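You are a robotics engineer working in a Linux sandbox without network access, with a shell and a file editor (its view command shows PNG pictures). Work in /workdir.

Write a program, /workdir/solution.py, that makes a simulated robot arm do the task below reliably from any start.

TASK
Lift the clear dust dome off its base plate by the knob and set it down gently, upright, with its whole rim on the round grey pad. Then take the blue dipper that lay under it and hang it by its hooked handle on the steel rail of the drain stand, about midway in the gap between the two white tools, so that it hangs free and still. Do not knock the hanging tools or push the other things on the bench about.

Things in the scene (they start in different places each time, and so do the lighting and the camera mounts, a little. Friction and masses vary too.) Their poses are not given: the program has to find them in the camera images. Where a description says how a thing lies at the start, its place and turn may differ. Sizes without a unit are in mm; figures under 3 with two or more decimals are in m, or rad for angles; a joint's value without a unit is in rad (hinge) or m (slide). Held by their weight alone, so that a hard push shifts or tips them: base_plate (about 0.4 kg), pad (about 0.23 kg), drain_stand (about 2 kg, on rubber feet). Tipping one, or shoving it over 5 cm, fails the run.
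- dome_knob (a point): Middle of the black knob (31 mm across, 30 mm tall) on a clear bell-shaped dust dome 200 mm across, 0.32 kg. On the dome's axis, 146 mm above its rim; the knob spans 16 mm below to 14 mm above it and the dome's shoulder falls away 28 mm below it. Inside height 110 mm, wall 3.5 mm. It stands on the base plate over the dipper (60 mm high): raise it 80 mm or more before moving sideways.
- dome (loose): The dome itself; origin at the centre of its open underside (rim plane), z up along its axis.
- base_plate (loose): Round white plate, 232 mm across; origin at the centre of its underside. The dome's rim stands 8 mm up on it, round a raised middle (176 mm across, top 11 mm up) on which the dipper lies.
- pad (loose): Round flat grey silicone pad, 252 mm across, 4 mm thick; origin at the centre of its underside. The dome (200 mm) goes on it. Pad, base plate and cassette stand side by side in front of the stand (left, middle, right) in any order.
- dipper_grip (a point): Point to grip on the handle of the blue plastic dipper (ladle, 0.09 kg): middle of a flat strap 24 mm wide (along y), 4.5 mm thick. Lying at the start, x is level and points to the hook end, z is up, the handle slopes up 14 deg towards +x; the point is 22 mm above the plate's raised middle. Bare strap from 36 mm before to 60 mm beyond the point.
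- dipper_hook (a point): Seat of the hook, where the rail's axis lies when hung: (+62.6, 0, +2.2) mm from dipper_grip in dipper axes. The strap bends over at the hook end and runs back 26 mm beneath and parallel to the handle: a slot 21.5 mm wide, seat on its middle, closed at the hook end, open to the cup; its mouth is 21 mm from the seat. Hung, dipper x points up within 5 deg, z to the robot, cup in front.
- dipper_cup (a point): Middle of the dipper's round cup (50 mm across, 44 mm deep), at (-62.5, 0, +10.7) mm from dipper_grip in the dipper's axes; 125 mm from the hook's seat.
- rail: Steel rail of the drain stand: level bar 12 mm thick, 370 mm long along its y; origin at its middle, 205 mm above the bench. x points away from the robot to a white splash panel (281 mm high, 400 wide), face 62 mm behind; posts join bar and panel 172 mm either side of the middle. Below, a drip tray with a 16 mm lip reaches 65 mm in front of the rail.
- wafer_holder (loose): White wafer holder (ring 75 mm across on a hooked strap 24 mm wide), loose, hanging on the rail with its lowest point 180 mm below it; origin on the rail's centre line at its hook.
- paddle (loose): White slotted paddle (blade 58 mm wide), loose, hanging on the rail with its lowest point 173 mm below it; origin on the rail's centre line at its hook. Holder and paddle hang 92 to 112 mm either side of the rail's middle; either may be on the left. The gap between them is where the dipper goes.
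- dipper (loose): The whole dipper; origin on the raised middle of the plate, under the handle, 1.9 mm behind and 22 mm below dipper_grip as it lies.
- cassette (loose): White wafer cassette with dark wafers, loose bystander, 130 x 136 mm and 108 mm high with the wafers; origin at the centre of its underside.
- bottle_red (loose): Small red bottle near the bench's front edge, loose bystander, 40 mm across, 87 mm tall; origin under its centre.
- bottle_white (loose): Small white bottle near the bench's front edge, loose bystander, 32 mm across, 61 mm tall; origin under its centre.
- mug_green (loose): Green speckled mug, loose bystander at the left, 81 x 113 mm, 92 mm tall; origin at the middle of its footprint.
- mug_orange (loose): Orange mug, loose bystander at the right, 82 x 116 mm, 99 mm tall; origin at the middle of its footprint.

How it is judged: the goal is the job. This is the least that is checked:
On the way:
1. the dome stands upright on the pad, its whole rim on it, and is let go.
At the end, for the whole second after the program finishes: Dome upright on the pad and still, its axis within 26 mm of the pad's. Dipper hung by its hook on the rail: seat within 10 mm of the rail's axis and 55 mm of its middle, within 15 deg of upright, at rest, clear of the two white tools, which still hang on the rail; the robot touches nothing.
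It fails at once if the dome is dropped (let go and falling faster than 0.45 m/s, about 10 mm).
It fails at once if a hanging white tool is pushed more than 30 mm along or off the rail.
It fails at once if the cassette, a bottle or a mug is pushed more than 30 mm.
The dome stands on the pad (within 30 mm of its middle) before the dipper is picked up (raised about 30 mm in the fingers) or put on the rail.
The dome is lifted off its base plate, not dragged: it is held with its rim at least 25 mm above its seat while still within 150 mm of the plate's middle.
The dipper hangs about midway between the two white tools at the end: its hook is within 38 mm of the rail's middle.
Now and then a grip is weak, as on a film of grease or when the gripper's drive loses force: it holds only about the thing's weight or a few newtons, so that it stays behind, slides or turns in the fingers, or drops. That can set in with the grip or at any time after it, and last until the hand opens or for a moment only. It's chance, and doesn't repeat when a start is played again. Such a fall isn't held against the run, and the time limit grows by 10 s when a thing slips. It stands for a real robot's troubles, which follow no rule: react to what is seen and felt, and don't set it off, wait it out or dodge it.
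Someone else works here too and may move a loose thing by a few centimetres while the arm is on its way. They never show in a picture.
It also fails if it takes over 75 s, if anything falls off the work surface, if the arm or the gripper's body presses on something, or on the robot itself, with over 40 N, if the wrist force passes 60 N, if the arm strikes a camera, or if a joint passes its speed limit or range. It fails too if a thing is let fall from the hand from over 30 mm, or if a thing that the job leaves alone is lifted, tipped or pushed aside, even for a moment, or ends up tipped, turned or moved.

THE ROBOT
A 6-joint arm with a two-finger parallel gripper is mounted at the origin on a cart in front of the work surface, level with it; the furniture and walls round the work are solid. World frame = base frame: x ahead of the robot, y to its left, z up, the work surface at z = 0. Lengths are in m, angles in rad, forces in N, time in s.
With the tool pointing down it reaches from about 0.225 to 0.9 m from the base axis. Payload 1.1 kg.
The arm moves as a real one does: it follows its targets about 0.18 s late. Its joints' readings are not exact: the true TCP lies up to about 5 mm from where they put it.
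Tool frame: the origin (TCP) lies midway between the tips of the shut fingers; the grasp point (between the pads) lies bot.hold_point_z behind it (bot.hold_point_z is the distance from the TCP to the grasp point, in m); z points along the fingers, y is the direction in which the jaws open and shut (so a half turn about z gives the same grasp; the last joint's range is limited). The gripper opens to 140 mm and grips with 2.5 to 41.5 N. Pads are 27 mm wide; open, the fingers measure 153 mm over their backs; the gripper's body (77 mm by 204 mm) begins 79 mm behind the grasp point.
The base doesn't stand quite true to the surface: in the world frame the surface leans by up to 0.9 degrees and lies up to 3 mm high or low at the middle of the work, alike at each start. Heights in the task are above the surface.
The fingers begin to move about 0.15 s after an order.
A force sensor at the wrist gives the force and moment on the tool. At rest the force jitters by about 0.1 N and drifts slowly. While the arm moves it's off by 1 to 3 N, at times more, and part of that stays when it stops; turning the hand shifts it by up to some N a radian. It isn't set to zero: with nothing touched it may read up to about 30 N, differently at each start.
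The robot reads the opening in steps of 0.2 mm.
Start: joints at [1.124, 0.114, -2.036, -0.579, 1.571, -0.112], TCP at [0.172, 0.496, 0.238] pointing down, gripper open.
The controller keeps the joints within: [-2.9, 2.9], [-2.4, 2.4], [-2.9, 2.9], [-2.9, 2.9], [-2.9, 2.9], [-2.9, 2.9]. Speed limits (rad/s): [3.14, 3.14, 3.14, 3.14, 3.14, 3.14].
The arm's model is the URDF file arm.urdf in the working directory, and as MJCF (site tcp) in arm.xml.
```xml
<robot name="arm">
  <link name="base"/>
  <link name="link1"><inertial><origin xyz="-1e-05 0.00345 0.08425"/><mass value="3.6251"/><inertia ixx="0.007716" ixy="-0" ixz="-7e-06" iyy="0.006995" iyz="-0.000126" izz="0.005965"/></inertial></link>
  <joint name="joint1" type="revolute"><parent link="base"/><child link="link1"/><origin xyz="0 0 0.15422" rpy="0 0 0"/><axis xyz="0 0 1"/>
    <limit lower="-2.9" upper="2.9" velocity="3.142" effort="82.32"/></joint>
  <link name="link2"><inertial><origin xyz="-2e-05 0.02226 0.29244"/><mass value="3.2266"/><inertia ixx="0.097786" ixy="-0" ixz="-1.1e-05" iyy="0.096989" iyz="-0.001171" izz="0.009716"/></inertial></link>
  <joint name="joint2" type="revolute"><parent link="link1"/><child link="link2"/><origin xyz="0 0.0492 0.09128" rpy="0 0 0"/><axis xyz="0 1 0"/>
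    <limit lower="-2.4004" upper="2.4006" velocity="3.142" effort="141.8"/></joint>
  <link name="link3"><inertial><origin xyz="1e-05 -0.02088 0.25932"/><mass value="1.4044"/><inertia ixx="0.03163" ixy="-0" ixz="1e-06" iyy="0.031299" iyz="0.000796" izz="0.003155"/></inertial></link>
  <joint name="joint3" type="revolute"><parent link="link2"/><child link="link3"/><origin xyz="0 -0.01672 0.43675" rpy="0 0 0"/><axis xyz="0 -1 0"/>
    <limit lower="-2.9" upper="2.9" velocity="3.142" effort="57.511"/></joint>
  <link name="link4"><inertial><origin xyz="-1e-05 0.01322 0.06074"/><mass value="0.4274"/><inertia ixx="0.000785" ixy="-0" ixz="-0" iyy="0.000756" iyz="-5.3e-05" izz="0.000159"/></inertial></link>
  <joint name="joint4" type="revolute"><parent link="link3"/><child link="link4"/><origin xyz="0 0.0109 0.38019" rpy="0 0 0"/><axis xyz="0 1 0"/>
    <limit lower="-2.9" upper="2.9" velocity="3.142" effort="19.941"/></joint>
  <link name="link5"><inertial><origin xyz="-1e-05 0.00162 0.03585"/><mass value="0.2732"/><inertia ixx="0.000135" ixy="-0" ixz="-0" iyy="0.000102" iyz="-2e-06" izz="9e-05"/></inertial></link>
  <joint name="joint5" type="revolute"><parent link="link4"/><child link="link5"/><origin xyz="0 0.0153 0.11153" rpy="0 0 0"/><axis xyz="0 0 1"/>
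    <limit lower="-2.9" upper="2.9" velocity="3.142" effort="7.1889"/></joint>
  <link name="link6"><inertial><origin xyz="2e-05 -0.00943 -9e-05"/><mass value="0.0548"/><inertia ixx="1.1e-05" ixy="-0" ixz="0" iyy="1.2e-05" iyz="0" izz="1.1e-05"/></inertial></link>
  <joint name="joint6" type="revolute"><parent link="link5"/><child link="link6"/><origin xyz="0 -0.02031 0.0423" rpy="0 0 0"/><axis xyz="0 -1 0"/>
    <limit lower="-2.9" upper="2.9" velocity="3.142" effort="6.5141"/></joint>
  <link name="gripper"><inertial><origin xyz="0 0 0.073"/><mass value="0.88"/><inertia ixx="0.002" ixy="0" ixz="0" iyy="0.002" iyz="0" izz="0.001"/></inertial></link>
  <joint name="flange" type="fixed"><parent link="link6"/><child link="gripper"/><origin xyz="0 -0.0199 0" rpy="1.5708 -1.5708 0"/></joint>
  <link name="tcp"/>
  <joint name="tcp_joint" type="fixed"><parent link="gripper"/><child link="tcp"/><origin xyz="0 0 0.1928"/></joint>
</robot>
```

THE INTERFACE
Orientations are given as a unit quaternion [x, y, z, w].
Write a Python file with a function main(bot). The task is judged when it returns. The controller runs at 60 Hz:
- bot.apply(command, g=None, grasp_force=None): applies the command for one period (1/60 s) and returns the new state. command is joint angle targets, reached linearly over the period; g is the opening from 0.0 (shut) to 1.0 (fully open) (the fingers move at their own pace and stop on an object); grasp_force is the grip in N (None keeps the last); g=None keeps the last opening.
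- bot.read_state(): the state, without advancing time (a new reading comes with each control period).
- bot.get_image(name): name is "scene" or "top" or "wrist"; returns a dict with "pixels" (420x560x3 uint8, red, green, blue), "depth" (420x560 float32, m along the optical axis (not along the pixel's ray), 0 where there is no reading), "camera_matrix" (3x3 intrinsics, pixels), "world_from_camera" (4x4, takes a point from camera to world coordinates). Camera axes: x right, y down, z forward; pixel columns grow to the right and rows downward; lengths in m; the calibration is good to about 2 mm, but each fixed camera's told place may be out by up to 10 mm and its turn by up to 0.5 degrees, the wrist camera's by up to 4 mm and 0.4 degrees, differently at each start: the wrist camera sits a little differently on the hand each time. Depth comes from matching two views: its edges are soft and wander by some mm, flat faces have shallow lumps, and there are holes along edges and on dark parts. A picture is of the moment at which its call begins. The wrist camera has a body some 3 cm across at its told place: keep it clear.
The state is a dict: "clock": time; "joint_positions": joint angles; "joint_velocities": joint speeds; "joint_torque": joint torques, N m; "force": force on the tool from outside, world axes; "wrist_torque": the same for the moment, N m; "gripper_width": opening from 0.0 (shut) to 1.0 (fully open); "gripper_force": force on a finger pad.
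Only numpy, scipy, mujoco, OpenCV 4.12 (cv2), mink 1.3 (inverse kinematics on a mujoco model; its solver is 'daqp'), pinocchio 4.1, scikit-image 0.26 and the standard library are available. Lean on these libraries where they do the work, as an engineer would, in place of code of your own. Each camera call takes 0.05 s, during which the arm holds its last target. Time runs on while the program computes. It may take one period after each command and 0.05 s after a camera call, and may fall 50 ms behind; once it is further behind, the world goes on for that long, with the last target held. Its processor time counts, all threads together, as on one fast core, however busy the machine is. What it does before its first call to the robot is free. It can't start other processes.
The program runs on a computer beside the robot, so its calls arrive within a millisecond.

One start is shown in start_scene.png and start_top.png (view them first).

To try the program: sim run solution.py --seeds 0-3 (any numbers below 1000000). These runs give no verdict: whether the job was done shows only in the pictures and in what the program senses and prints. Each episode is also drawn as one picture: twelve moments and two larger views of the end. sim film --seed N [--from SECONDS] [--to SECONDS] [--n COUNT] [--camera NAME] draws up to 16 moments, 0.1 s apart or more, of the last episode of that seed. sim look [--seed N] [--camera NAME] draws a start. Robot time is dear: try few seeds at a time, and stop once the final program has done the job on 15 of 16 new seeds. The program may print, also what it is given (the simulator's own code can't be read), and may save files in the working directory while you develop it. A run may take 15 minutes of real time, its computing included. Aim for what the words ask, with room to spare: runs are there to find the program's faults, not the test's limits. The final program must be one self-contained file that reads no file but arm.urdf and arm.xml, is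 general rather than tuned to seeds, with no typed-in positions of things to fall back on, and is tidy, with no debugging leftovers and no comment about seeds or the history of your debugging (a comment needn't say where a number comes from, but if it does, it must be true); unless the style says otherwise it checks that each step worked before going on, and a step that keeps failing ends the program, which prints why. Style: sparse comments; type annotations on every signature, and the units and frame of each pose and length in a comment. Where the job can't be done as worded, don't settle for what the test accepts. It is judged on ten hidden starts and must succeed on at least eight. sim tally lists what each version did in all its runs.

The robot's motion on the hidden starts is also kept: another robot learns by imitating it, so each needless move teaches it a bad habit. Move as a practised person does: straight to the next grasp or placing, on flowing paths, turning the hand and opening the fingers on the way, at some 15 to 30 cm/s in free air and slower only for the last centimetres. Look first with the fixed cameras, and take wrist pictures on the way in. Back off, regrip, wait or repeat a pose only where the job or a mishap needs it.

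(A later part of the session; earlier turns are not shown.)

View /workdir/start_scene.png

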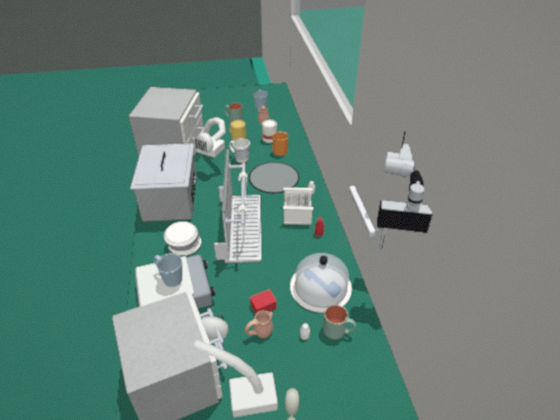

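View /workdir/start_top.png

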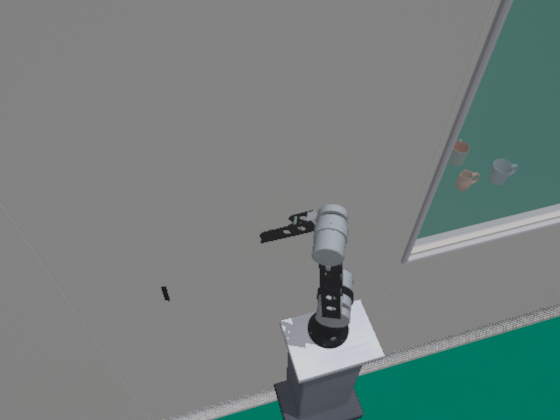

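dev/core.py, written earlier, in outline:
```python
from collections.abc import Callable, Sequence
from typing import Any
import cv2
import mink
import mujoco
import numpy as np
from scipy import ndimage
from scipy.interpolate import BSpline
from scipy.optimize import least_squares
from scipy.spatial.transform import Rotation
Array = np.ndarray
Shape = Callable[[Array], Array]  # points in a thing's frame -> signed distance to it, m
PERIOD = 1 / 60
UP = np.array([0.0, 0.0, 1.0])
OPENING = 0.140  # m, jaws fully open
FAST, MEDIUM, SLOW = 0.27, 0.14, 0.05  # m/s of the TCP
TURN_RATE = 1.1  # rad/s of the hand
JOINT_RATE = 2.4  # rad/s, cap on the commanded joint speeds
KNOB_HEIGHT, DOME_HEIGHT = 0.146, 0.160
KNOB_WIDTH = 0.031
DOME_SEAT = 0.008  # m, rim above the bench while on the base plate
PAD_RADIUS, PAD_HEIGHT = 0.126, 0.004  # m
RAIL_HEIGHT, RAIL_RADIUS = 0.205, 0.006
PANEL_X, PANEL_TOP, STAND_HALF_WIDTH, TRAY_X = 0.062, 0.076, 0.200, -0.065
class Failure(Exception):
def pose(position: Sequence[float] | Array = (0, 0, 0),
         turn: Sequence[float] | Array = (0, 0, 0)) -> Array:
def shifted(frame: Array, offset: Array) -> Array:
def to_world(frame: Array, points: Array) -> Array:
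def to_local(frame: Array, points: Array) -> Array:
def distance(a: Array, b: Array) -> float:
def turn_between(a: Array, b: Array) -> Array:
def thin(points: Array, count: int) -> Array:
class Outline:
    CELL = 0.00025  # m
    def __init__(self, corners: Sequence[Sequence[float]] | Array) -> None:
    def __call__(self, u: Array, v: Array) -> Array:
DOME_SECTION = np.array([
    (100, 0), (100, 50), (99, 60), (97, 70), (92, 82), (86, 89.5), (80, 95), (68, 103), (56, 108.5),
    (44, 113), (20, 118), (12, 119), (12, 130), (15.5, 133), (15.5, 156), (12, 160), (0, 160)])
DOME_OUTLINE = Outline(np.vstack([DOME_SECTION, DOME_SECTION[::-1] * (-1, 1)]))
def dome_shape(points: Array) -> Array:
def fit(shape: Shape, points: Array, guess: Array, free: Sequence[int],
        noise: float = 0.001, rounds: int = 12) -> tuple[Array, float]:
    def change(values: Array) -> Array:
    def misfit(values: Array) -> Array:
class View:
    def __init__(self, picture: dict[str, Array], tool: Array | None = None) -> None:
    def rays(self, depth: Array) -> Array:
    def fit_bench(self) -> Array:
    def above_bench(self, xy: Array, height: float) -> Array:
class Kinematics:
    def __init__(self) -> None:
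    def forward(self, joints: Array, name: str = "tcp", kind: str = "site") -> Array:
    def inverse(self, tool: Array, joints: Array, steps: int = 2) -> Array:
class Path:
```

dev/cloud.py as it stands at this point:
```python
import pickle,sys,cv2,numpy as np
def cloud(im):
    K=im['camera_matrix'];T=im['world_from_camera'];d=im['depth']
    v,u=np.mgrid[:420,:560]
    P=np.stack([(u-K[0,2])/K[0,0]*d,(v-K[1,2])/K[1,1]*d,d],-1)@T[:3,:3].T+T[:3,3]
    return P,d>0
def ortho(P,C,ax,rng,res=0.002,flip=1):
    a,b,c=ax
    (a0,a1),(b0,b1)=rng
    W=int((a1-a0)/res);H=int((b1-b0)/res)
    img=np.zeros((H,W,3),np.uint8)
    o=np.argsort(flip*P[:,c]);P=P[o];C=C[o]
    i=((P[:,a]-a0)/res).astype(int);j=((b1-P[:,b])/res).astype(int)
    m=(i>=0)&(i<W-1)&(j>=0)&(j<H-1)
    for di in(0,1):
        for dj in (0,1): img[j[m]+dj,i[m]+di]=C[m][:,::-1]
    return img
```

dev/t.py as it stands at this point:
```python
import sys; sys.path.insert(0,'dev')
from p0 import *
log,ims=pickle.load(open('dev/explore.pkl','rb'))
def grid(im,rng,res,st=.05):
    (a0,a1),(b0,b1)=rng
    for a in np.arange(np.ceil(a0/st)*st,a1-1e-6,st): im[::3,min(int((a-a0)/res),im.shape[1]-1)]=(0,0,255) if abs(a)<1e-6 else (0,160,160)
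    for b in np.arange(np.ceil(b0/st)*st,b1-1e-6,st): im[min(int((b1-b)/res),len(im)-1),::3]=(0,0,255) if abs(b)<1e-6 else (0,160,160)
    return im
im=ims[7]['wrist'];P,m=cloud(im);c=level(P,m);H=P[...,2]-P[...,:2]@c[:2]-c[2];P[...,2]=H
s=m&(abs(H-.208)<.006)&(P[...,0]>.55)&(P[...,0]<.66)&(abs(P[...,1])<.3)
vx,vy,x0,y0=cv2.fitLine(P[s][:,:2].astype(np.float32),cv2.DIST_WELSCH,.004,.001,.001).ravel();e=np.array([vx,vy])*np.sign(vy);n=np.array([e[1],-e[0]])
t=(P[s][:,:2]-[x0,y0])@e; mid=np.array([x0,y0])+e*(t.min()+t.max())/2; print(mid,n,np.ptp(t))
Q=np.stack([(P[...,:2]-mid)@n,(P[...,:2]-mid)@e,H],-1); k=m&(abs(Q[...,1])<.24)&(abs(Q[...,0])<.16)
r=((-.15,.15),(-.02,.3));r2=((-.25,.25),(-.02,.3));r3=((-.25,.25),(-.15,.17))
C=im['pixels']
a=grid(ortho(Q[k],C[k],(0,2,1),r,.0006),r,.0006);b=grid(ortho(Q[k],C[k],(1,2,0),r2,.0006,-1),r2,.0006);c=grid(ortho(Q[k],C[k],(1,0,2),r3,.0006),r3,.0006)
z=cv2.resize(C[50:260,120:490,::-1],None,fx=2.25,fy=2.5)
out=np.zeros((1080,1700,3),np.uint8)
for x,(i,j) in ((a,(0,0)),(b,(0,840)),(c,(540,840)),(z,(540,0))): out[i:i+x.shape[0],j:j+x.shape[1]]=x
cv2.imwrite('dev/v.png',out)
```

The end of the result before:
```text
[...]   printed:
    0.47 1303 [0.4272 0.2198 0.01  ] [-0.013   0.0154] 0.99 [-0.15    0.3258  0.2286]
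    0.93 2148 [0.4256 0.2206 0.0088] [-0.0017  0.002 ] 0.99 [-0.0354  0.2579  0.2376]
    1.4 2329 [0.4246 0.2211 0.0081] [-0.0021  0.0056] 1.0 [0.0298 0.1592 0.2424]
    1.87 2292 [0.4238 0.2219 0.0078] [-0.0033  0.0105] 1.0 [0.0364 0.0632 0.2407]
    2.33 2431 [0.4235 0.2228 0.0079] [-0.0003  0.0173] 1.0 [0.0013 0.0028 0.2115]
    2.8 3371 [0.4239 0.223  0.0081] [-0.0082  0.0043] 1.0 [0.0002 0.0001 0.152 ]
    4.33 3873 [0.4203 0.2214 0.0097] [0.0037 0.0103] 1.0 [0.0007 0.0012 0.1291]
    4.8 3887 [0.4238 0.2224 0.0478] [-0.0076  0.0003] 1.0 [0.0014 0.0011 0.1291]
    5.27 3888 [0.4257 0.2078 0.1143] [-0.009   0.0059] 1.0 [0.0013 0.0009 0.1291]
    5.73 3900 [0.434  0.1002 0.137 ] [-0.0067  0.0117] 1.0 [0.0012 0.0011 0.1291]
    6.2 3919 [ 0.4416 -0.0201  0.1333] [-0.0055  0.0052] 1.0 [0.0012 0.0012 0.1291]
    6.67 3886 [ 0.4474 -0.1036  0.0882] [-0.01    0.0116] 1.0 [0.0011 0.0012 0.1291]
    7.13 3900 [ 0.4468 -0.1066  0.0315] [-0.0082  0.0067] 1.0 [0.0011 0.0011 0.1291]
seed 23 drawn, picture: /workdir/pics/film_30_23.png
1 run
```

```bash
cd /workdir; cp dev/rec/23.pkl dev/x1.pkl; cat > dev/sheet.py <<'E'
import pickle,sys,cv2,numpy as np
log,ims=pickle.load(open(sys.argv[1] if '.' in sys.argv[1] else f'dev/rec/{sys.argv[1]}.pkl','rb'))
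t0,t1=float(sys.argv[2]),float(sys.argv[3]); sel=[(k,x) for k,x in enumerate(ims) if t0<=x[1]['clock']<=t1]
N=int(sys.argv[4]) if len(sys.argv)>4 else 16
sel=[sel[i] for i in np.unique(np.linspace(0,len(sel)-1,N).round().astype(int))]
t=[]
for k,(n,s,im) in sel:
    a=np.ascontiguousarray(im['pixels'][...,::-1]); cv2.putText(a,f"#{k} {s['clock']:.1f}",(5,25),0,.8,(0,255,255),2); t.append(cv2.resize(a,(448,336),interpolation=cv2.INTER_AREA))
while len(t)%4:t.append(t[0]*0)
cv2.imwrite('dev/v.png',np.vstack([np.hstack(t[i:i+4]) for i in range(0,len(t),4)]))
E
python dev/sheet.py 23 4.5 30 24; python - <<'E'
import pickle,numpy as np,mujoco
np.set_printoptions(precision=4,suppress=True,linewidth=150)
m=mujoco.MjModel.from_xml_path('/workdir/arm.xml'); d=mujoco.MjData(m)
def fk(q): d.qpos[:]=q; mujoco.mj_kinematics(m,d); return d.site_xpos[0].copy()
log,ims=pickle.load(open('/workdir/dev/x1.pkl','rb'))
for c,g,f,s in log[::4]:
    if 3.2<s['clock']<5 or 7<s['clock']<10.8: print(f"{s['clock']:.2f} cmd {fk(c)[2]*1e3:.1f} z {fk(s['joint_positions'])[2]*1e3:.1f} w {s['gripper_width']*140:.1f} gf {s['gripper_force']:.1f}",s['force'].round(1),s['joint_torque'][1:4].round(2))
E
```

View /workdir/dev/v.png

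```text
3.23 cmd 137.1 z 137.9 w 70.1 gf 0.0 [-21.3   8.3  -2.1] [-11.96   7.23  -2.5 ]
3.30 cmd 137.1 z 137.6 w 70.1 gf 0.0 [-21.5   8.   -1.9] [-11.05   7.07  -2.49]
3.37 cmd 137.1 z 137.6 w 70.1 gf 0.0 [-21.3   8.2  -1.8] [-10.71   6.97  -2.5 ]
3.43 cmd 137.1 z 137.6 w 69.2 gf 0.0 [-21.4   8.3  -2. ] [-10.67   6.93  -2.5 ]
3.50 cmd 137.1 z 137.5 w 59.6 gf 0.0 [-21.2   8.3  -1.8] [-10.71   6.93  -2.52]
3.57 cmd 137.1 z 137.4 w 46.4 gf 0.0 [-21.6   8.1  -1.8] [-10.76   6.93  -2.51]
3.63 cmd 137.1 z 137.3 w 32.1 gf 0.0 [-21.4   8.2  -1.9] [-10.77   6.93  -2.52]
3.70 cmd 137.1 z 137.3 w 30.0 gf 30.0 [-22.    7.9  -1. ] [-10.51   6.89  -2.48]
3.77 cmd 137.1 z 137.3 w 30.0 gf 30.0 [-21.8   7.9  -1. ] [-10.33   6.87  -2.49]
3.83 cmd 137.1 z 137.3 w 30.0 gf 30.0 [-21.8   7.7  -1.1] [-10.19   6.85  -2.49]
3.95 cmd 137.1 z 137.3 w 30.0 gf 30.0 [-22.3   7.6  -0.6] [-10.2    6.81  -2.48]
4.02 cmd 137.2 z 137.3 w 30.0 gf 30.0 [-22.4   7.6   0.1] [-9.97  6.78 -2.48]
4.08 cmd 138.0 z 137.3 w 30.0 gf 30.0 [-22.3   7.6   0.2] [-10.53   6.86  -2.38]
4.15 cmd 140.0 z 137.3 w 30.0 gf 30.0 [-22.3   7.6   0.1] [-13.73   7.31  -1.83]
4.22 cmd 143.4 z 137.3 w 30.0 gf 30.0 [-20.5   8.8  -3. ] [-17.72   8.63  -1.3 ]
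4.28 cmd 147.5 z 137.5 w 30.0 gf 30.0 [-21.5   7.6  -5.5] [-19.53  10.7   -2.06]
4.40 cmd 154.7 z 142.7 w 30.0 gf 30.0 [-21.8   7.2  -5.7] [-17.73  10.8   -2.13]
4.47 cmd 160.2 z 147.6 w 30.0 gf 30.0 [-22.    7.8  -4.9] [-16.43  10.23  -1.83]
4.53 cmd 166.2 z 152.4 w 30.0 gf 30.0 [-21.2   8.3  -5.4] [-17.22  10.55  -1.92]
4.60 cmd 172.9 z 157.5 w 30.0 gf 30.0 [-21.4   8.5  -6.2] [-17.21  10.93  -1.99]
4.67 cmd 180.4 z 163.3 w 30.0 gf 30.0 [-21.4   8.5  -5.9] [-16.97  11.12  -1.96]
4.73 cmd 188.6 z 169.8 w 30.0 gf 30.0 [-21.    8.9  -4.7] [-16.73  11.27  -1.94]
4.80 cmd 200.3 z 176.9 w 30.0 gf 30.0 [-21.3   8.7  -5.4] [-16.67  11.55  -1.93]
4.92 cmd 213.8 z 191.1 w 30.0 gf 30.0 [-22.8   7.5  -4.3] [-14.25  11.53  -1.86]
4.98 cmd 225.6 z 199.4 w 30.0 gf 30.0 [-20.2   9.2  -4.3] [-17.12  12.37  -1.83]
7.05 cmd 152.8 z 167.6 w 30.0 gf 30.0 [-20.9   8.8  -5.7] [-11.76   9.15  -2.99]
7.12 cmd 149.9 z 161.9 w 30.0 gf 30.0 [-21.5   8.1  -5.4] [-11.84   8.89  -3.  ]
7.23 cmd 148.2 z 154.0 w 30.0 gf 30.0 [-21.1   8.1  -5.1] [-14.1    8.94  -2.89]
7.30 cmd 148.0 z 151.2 w 30.0 gf 30.0 [-21.6   7.8  -5.3] [-13.54   8.86  -2.98]
7.37 cmd 148.0 z 149.7 w 30.0 gf 30.0 [-21.3   8.2  -5.2] [-12.7    8.62  -2.94]
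7.43 cmd 148.0 z 149.1 w 30.0 gf 30.0 [-21.    8.2  -5.4] [-11.75   8.4   -2.95]
7.50 cmd 148.0 z 148.9 w 30.0 gf 30.0 [-21.3   8.1  -5.2] [-11.13   8.3   -2.96]
7.57 cmd 148.0 z 148.7 w 30.0 gf 30.0 [-21.3   8.   -5.1] [-10.87   8.25  -2.95]
7.63 cmd 148.0 z 148.6 w 30.0 gf 30.0 [-21.2   8.   -5.2] [-10.83   8.26  -2.97]
7.75 cmd 148.0 z 148.3 w 30.0 gf 30.0 [-21.2   8.1  -5. ] [-10.86   8.25  -2.96]
7.82 cmd 147.9 z 148.2 w 30.0 gf 30.0 [-21.4   8.   -5. ] [-10.84   8.25  -2.97]
7.88 cmd 147.7 z 148.1 w 30.0 gf 30.0 [-21.6   7.9  -4.9] [-10.73   8.22  -2.98]
7.95 cmd 147.2 z 148.0 w 30.0 gf 30.0 [-21.3   8.3  -4.9] [-10.52   8.18  -2.98]
8.02 cmd 146.6 z 147.8 w 30.0 gf 30.0 [-21.5   8.1  -4.9] [-10.36   8.15  -2.99]
8.08 cmd 145.9 z 147.4 w 30.0 gf 30.0 [-21.3   8.   -5.1] [-10.41   8.13  -2.98]
8.15 cmd 145.3 z 146.9 w 30.0 gf 30.0 [-21.4   7.9  -4.6] [-10.59   8.15  -2.98]
8.22 cmd 144.6 z 146.2 w 30.0 gf 30.0 [-21.3   8.5  -5.2] [-10.75   8.16  -2.98]
8.28 cmd 143.9 z 145.5 w 30.0 gf 30.0 [-21.5   8.   -5. ] [-10.84   8.16  -2.98]
8.35 cmd 143.3 z 144.9 w 30.0 gf 30.0 [-21.4   8.1  -5. ] [-10.87   8.13  -2.98]
8.42 cmd 142.6 z 144.2 w 30.0 gf 30.0 [-21.4   7.8  -4.9] [-10.89   8.11  -2.97]
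8.48 cmd 141.9 z 143.5 w 30.0 gf 30.0 [-21.4   8.   -5.1] [-10.89   8.09  -2.98]
8.55 cmd 141.3 z 142.9 w 30.0 gf 30.0 [-21.5   8.2  -5.1] [-10.9    8.07  -2.98]
8.62 cmd 140.6 z 142.2 w 30.0 gf 30.0 [-21.2   8.   -5.2] [-10.92   8.04  -2.97]
8.68 cmd 139.9 z 141.6 w 30.0 gf 30.0 [-21.3   8.4  -5.1] [-10.94   8.02  -2.97]
8.75 cmd 139.3 z 140.9 w 30.0 gf 30.0 [-21.5   8.   -5. ] [-10.96   8.    -2.98]
8.82 cmd 138.6 z 140.2 w 30.0 gf 30.0 [-21.7   8.1  -5.2] [-10.98   7.99  -2.97]
8.88 cmd 137.9 z 139.6 w 30.0 gf 30.0 [-21.6   8.   -5.3] [-10.99   7.97  -2.97]
8.95 cmd 137.3 z 138.9 w 30.0 gf 30.0 [-21.1   7.8  -5.1] [-11.02   7.94  -2.97]
9.02 cmd 136.6 z 138.2 w 30.0 gf 30.0 [-21.1   8.1  -5.3] [-11.04   7.92  -2.97]
9.08 cmd 135.9 z 137.6 w 30.0 gf 30.0 [-21.2   7.8  -4.9] [-11.05   7.9   -2.97]
9.15 cmd 135.3 z 136.9 w 30.0 gf 30.0 [-21.2   8.2  -5.2] [-11.07   7.88  -2.97]
9.22 cmd 134.6 z 136.2 w 30.0 gf 30.0 [-21.4   8.1  -4.8] [-11.08   7.86  -2.97]
9.28 cmd 133.9 z 135.6 w 30.0 gf 30.0 [-21.2   8.2  -5. ] [-11.11   7.84  -2.98]
9.35 cmd 133.3 z 134.9 w 30.0 gf 30.0 [-21.4   8.1  -4.8] [-11.13   7.83  -2.98]
9.42 cmd 132.6 z 134.3 w 30.0 gf 30.0 [-21.6   6.7  -3.5] [-10.93   7.57  -2.82]
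9.48 cmd 132.4 z 134.2 w 30.0 gf 30.0 [-24.4   6.5   1.1] [-9.18  6.68 -2.59]
9.55 cmd 132.4 z 134.1 w 30.0 gf 30.0 [-28.    7.1   6.1] [-7.63  6.68 -2.57]
9.62 cmd 132.4 z 134.0 w 30.0 gf 30.0 [-29.    7.7   7.6] [-6.39  6.76 -2.58]
9.68 cmd 132.4 z 134.0 w 30.0 gf 30.0 [-29.3   7.7   7.9] [-6.19  6.75 -2.6 ]
9.75 cmd 132.4 z 134.0 w 30.0 gf 30.0 [-29.3   7.9   8.3] [-6.12  6.75 -2.62]
9.82 cmd 132.4 z 134.0 w 30.0 gf 30.0 [-29.5   7.7   8.3] [-6.09  6.77 -2.63]
9.88 cmd 132.4 z 134.0 w 30.0 gf 30.0 [-29.6   7.8   8.4] [-6.08  6.76 -2.63]
9.95 cmd 132.4 z 134.0 w 30.0 gf 30.0 [-29.6   7.8   8.3] [-6.07  6.78 -2.63]
10.02 cmd 132.4 z 133.9 w 32.5 gf 0.0 [-21.5   7.9  -2.1] [-9.11  6.77 -2.53]
10.08 cmd 132.4 z 133.3 w 43.5 gf 0.0 [-21.1   8.   -2.3] [-10.41   6.68  -2.41]
10.15 cmd 132.4 z 132.9 w 55.1 gf 0.0 [-21.3   8.4  -2.2] [-10.4    6.68  -2.3 ]
10.22 cmd 132.4 z 132.7 w 58.7 gf 0.0 [-21.    8.2  -1.8] [-10.16   6.7   -2.19]
10.33 cmd 132.4 z 132.6 w 59.9 gf 0.0 [-21.2   7.8  -2.1] [-9.96  6.69 -2.  ]
10.40 cmd 132.7 z 132.6 w 60.1 gf 0.0 [-21.2   8.1  -2. ] [-10.08   6.68  -1.88]
10.47 cmd 133.7 z 132.6 w 60.1 gf 0.0 [-21.1   8.2  -2.1] [-11.25   6.77  -1.6 ]
10.53 cmd 136.2 z 132.4 w 60.1 gf 0.0 [-21.2   7.9  -2. ] [-15.43   7.39  -1.49]
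10.60 cmd 139.9 z 132.5 w 60.1 gf 0.0 [-20.9   8.   -2.6] [-17.4    8.97  -1.52]
10.67 cmd 144.4 z 134.0 w 60.1 gf 0.0 [-21.8   8.   -2.2] [-17.43   9.49  -1.57]
10.78 cmd 152.4 z 140.7 w 60.1 gf 0.0 [-22.    9.1  -4.1] [-13.24   8.82  -1.73]
```

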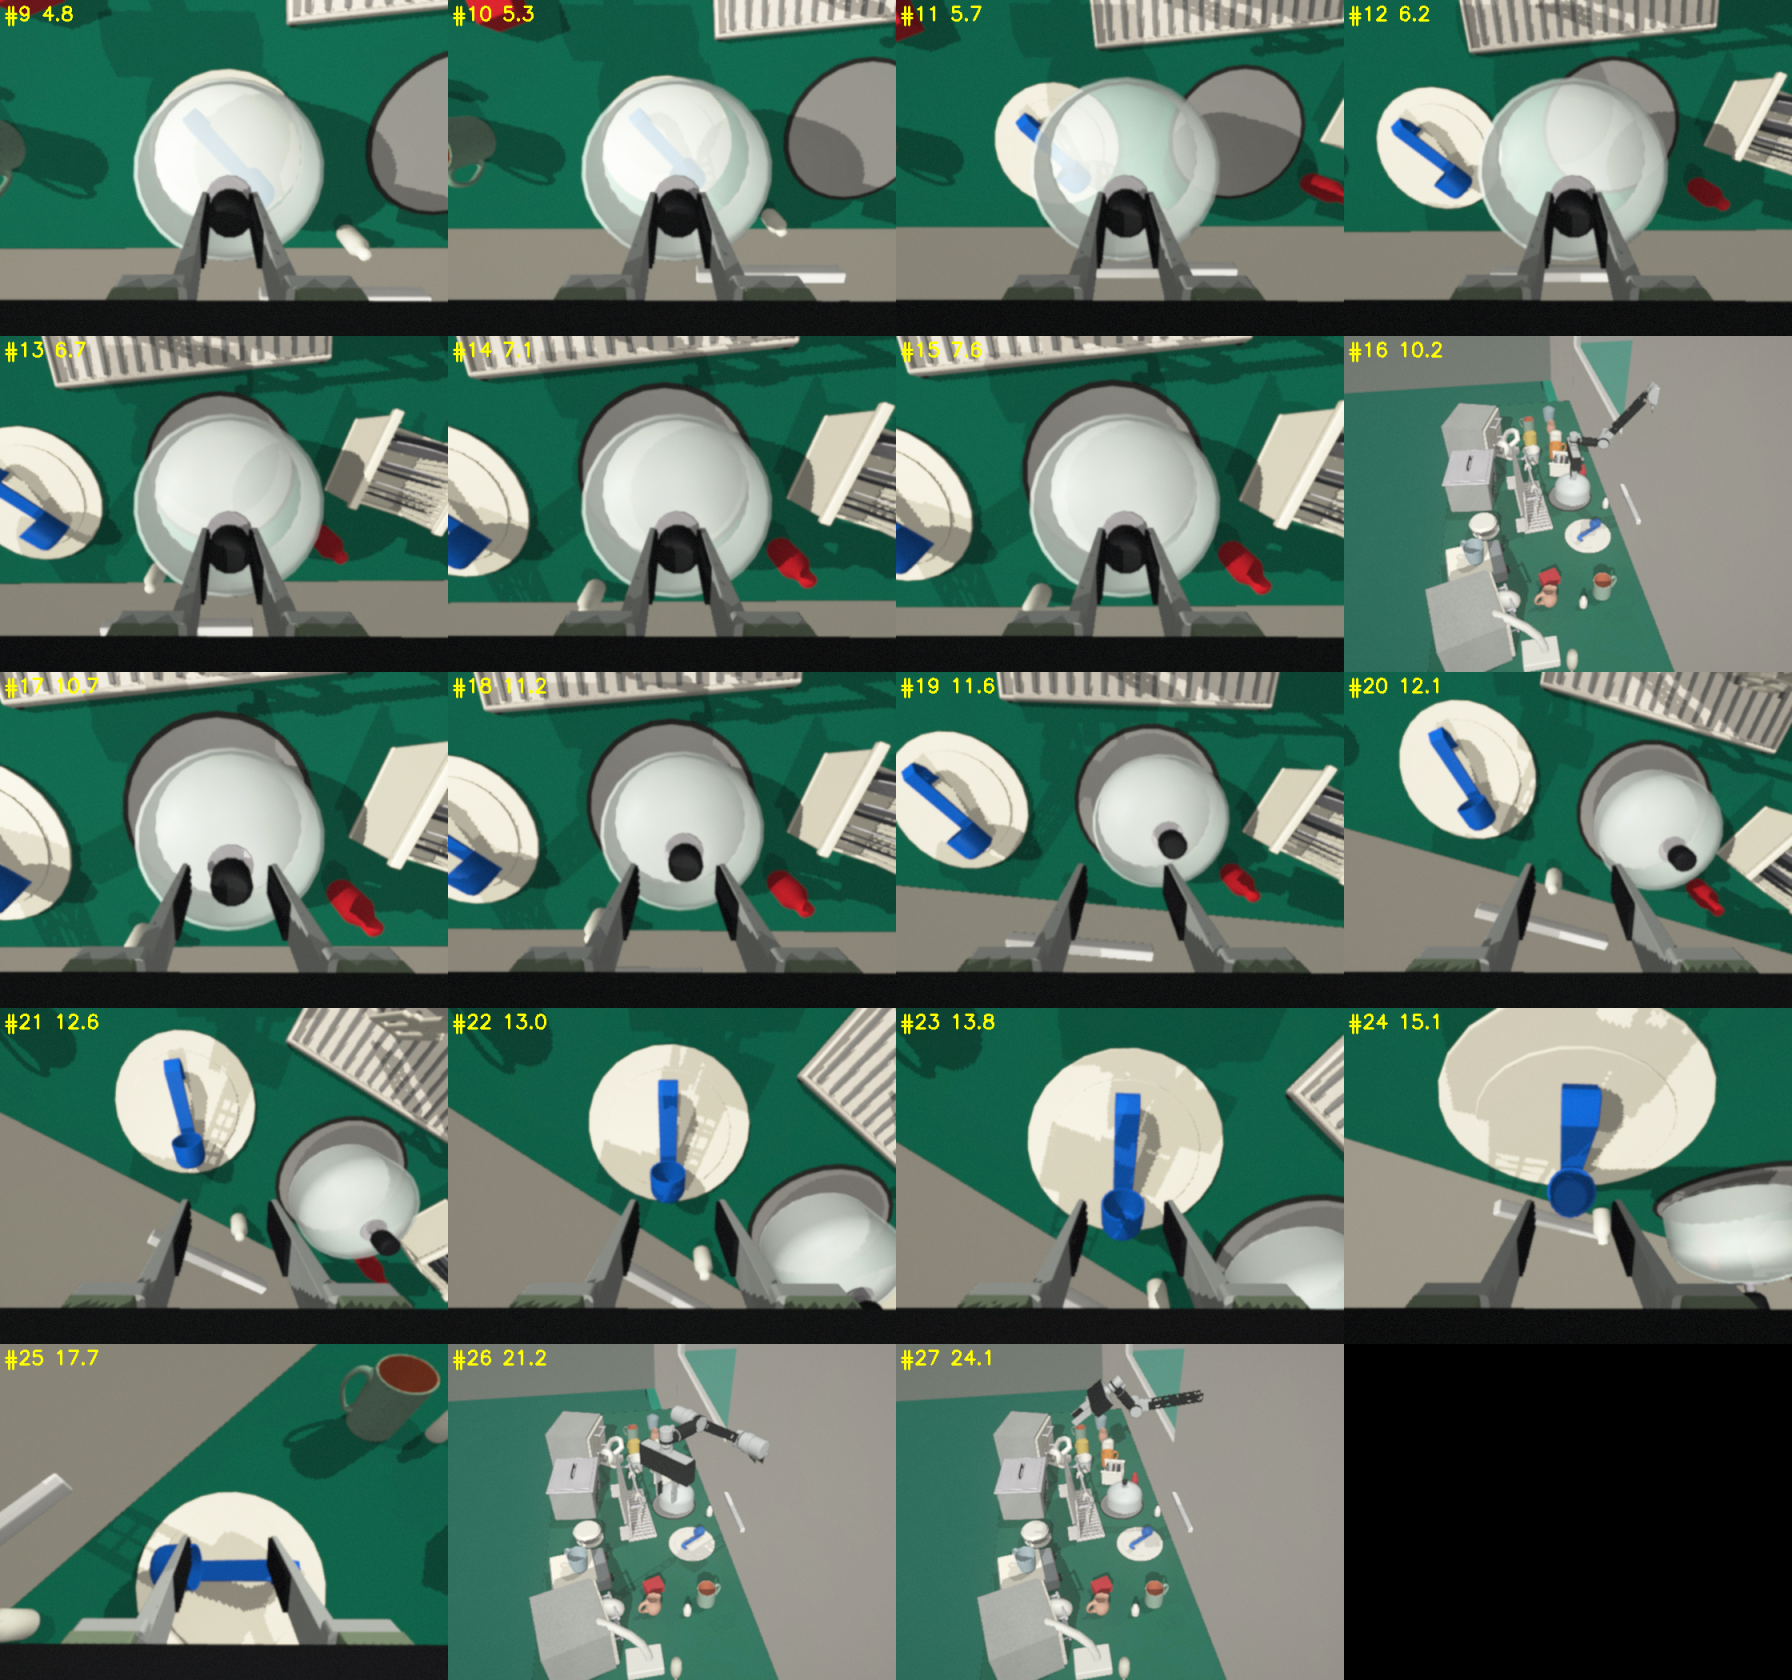

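```bash
cd /workdir; cat > dev/t.py <<'E'
import sys,pickle; sys.path.insert(0,'dev')
from core import *
from cloud import ortho
np.set_printoptions(precision=4,suppress=True,linewidth=150)
log,ims=pickle.load(open('dev/x1.pkl','rb'))
def grid(im,rng,res,st=.01):
    (a0,a1),(b0,b1)=rng
    for a in np.arange(np.ceil(a0/st)*st,a1-1e-6,st): im[::4,min(int((a-a0)/res),im.shape[1]-1)]=(0,0,255) if abs(a)<1e-6 else (0,110,110)
    for b in np.arange(np.ceil(b0/st)*st,b1-1e-6,st): im[min(int((b1-b)/res),len(im)-1),::4]=(0,0,255) if abs(b)<1e-6 else (0,110,110)
    return im
v=View(ims[23][2]); m=v.valid&(v.blueness>.12); P=v.points[m].astype(float)
u=np.linalg.svd(P[:,:2]-P[:,:2].mean(0),full_matrices=False)[2][0];u*=np.sign(u[0]); t=(P[:,:2]-P[:,:2].mean(0))@u
S=P[(t>0)&(t<.06)]; c=S.mean(0); u=np.linalg.svd(S-c,full_matrices=False)[2][0];u*=np.sign(u[0]); print(u,np.degrees(np.arcsin(u[2])))
F=np.eye(4);y=np.cross(UP,u);y/=np.linalg.norm(y);F[:3,:3]=np.c_[u,y,np.cross(u,y)];F[:3,3]=c
b=v.above_bench(c[:2],.033); F[:3,3]=c-np.cross(u,y)*.00225; F[:3,3]+=u*(b[2]-F[2,3])/u[2]; print(F, 'plate',np.median(v.height[v.valid&(np.hypot(*(v.points[...,:2]-c[:2]).transpose(2,0,1))<.05)&~m]))
PP=[];CC=[]
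for k,col in ((12,(255,255,0)),(20,(0,255,255)),(23,(255,255,255)),(24,(255,80,80)),(25,(80,255,80)),(14,(255,0,255))):
    v=View(ims[k][2]); m=v.valid&(v.blueness>.12); L=to_local(F,v.points[m]); PP.append(L);CC.append(np.tile(col,(len(L),1)).astype(np.uint8)); print(k,len(L),np.median(v.blueness[m]))
P=np.vstack(PP);C=np.vstack(CC);r=((-.1,.1),(-.04,.06));r2=((-.1,.1),(-.04,.04));res=.00015
k=abs(P[:,1])<.008
cv2.imwrite('dev/v.png',np.vstack([grid(ortho(P[k],C[k],(0,2,1),r,res),r,res),grid(ortho(P,C,(0,1,2),r2,res),r2,res)]))
t=[cv2.resize(ims[k][2]['pixels'][a:a+h,b:b+h,::-1],(600,600),interpolation=cv2.INTER_CUBIC) for k,a,b,h in((12,130,30,140),(24,85,180,190),(25,180,180,210),(14,130,0,170),(26,60,220,160),(27,10,200,160))]
cv2.imwrite('dev/v2.png',np.vstack([np.hstack(t[:3]),np.hstack(t[3:])]))
E
python dev/t.py
```

View /workdir/dev/v.png

View /workdir/dev/v2.png

```text
[0.1444 0.247  0.9582] 73.374914270773
[[ 0.1444 -0.8634 -0.4835  0.4458]
 [ 0.247   0.5046 -0.8273  0.24  ]
 [ 0.9582  0.      0.2861  0.0325]
 [ 0.      0.      0.      1.    ]] plate 0.21344052
12 2485 0.2962963
20 2830 0.2910663
23 5429 0.30357143
24 5995 0.30278885
25 3075 0.30645162
14 2107 0.2918919
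```

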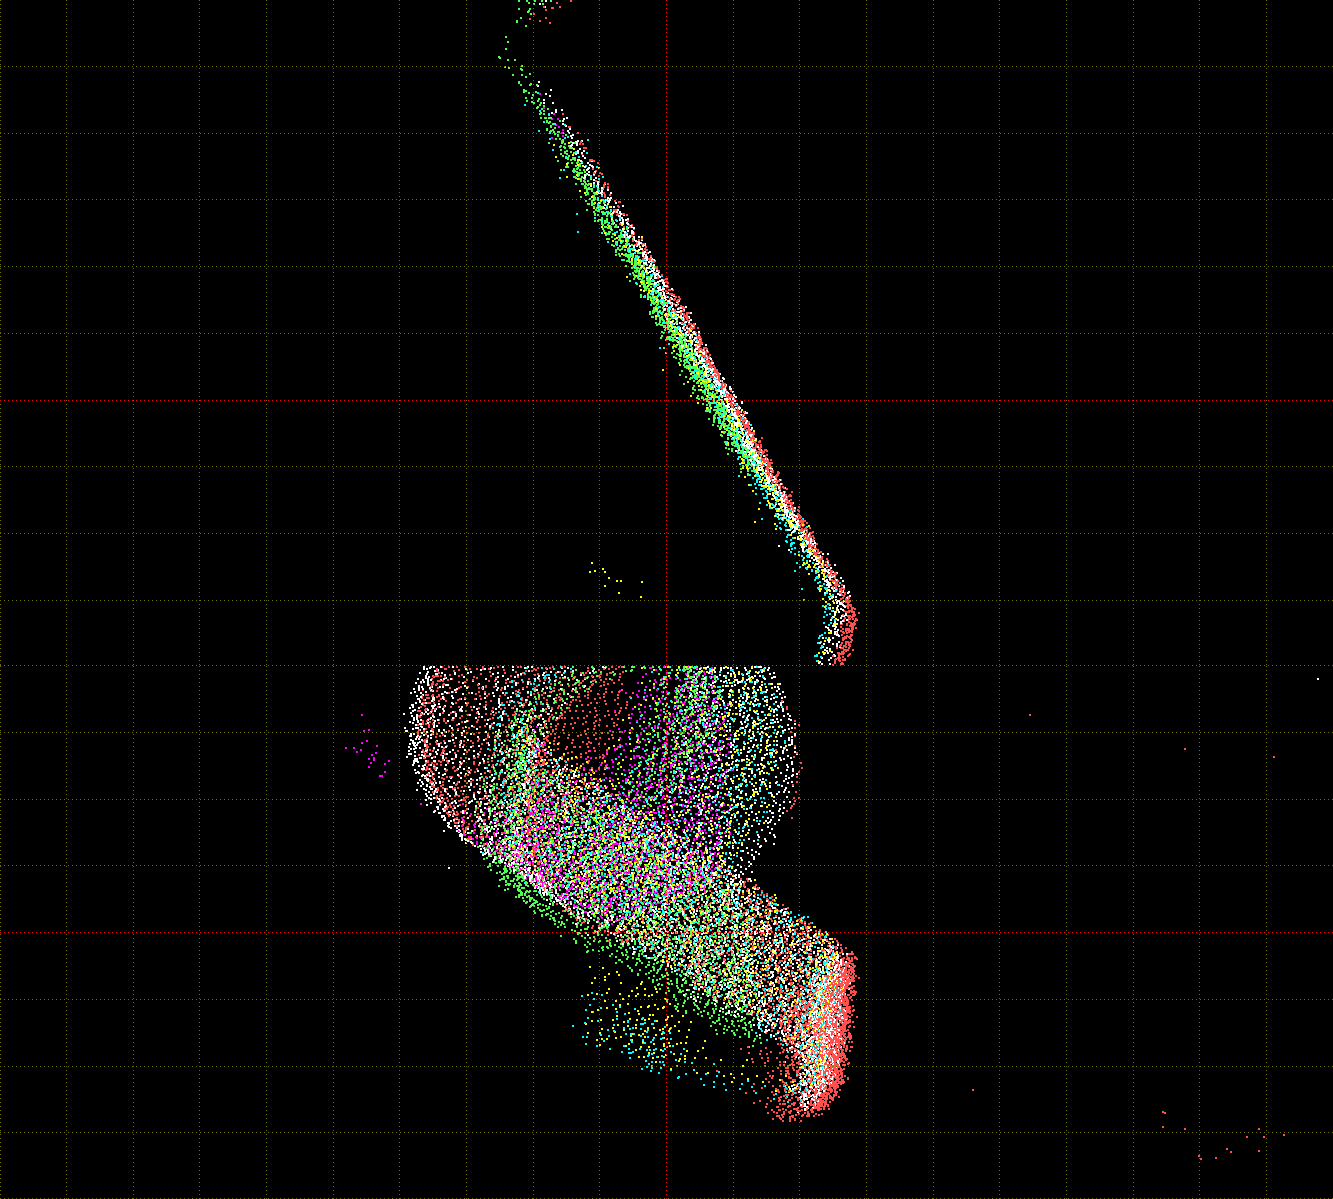

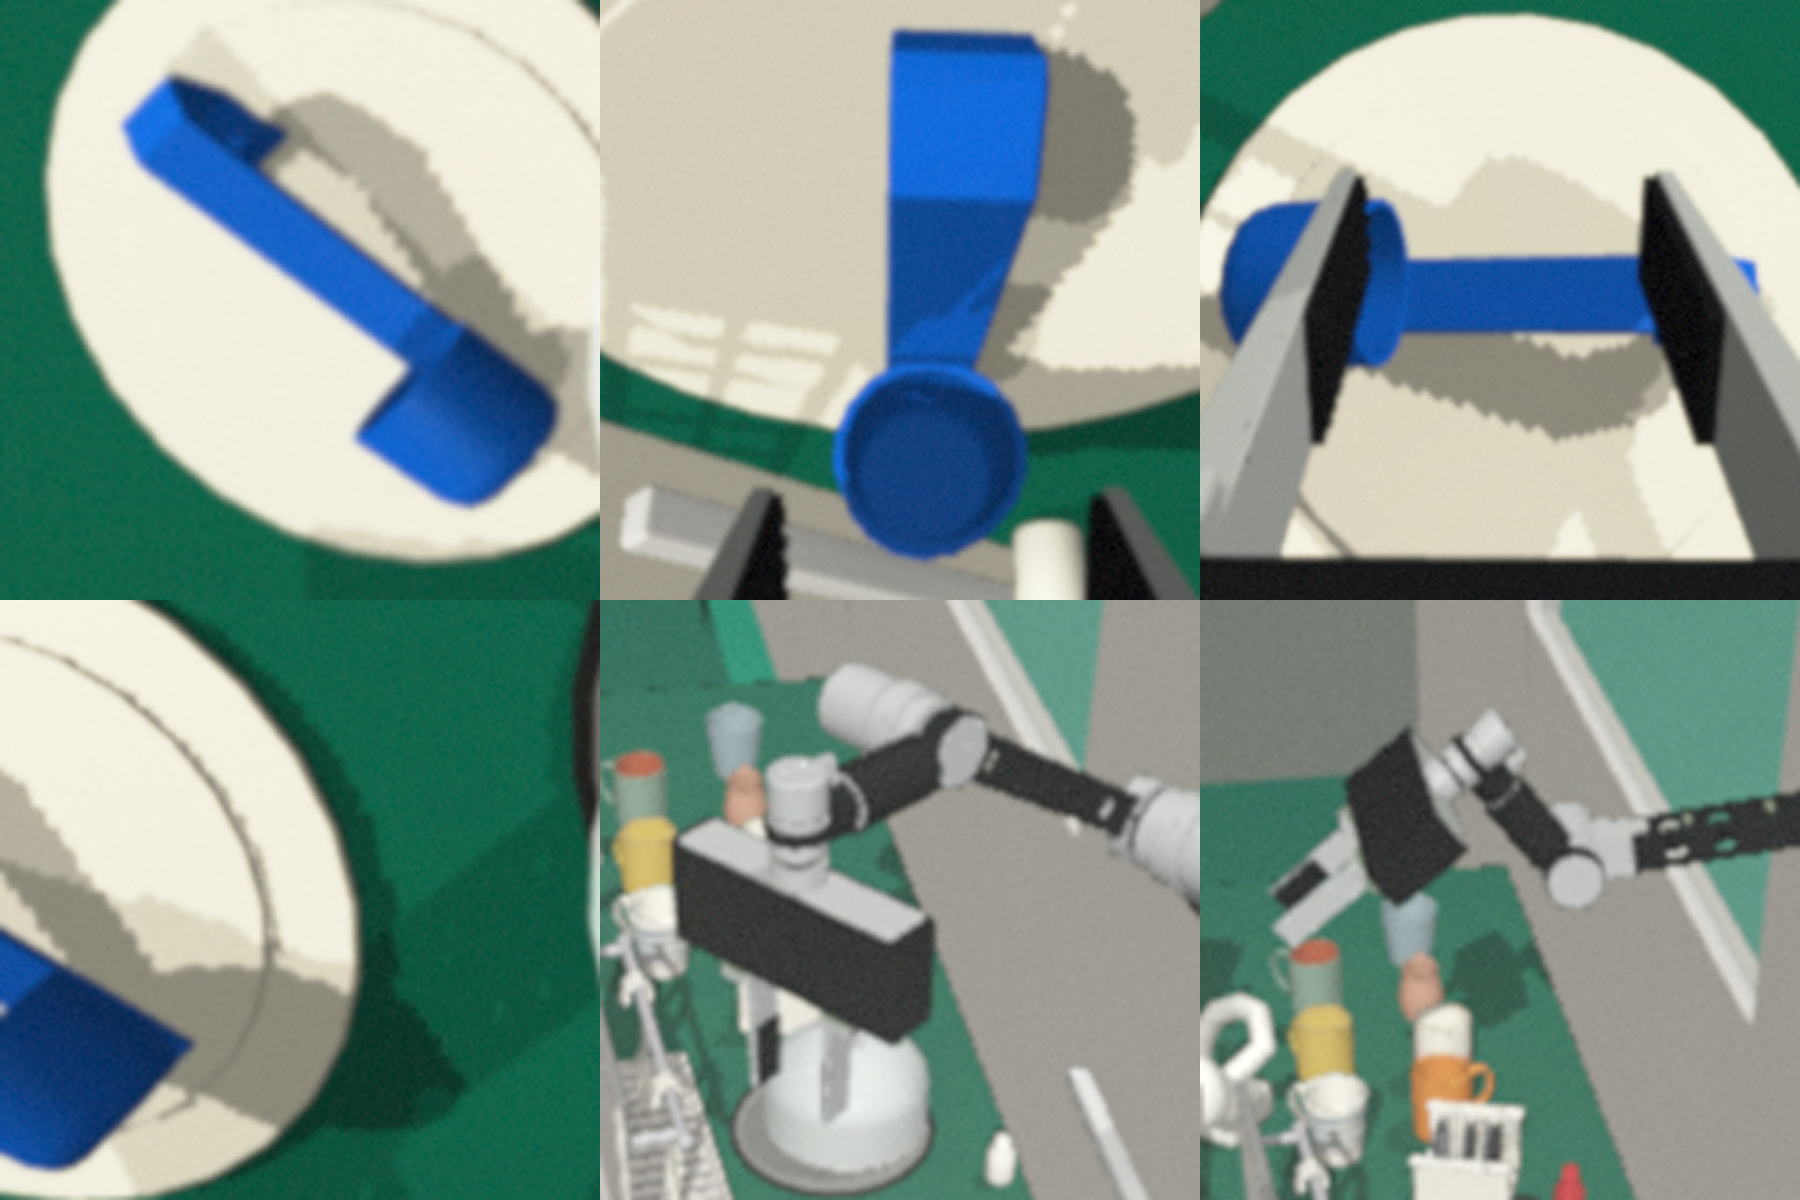

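```bash
cd /workdir; python - <<'E'
s=open('dev/t.py').read()
s=s.replace("m=v.valid&(v.blueness>.12)","m=v.valid&(v.blueness>.18)&(v.rgb[...,2]>60)").replace("np.median(v.height[v.valid&(np.hypot(*(v.points[...,:2]-c[:2]).transpose(2,0,1))<.05)&~m])","np.median(v.height[v.valid&(v.height<.02)&(np.hypot(*(v.points[...,:2]-c[:2]).transpose(2,0,1))<.05)&~m])").replace("(t>0)&(t<.06)","(t>0)&(t<.07)")
s=s[:s.index("t=[cv2.resize")]
open('dev/t.py','w').write(s)
E
python dev/t.py
```

View /workdir/dev/v.png

```text
[0.7475 0.6218 0.2339] 13.527186148300295
[[ 0.7475 -0.6395 -0.1798  0.4283]
 [ 0.6218  0.7688 -0.1496  0.2254]
 [ 0.2339  0.      0.9723  0.0325]
 [ 0.      0.      0.      1.    ]] plate 0.01100784
12 2261 0.2977099
20 2723 0.2917847
23 5370 0.30381614
24 5708 0.304
25 3025 0.30656934
14 1914 0.29444444
```

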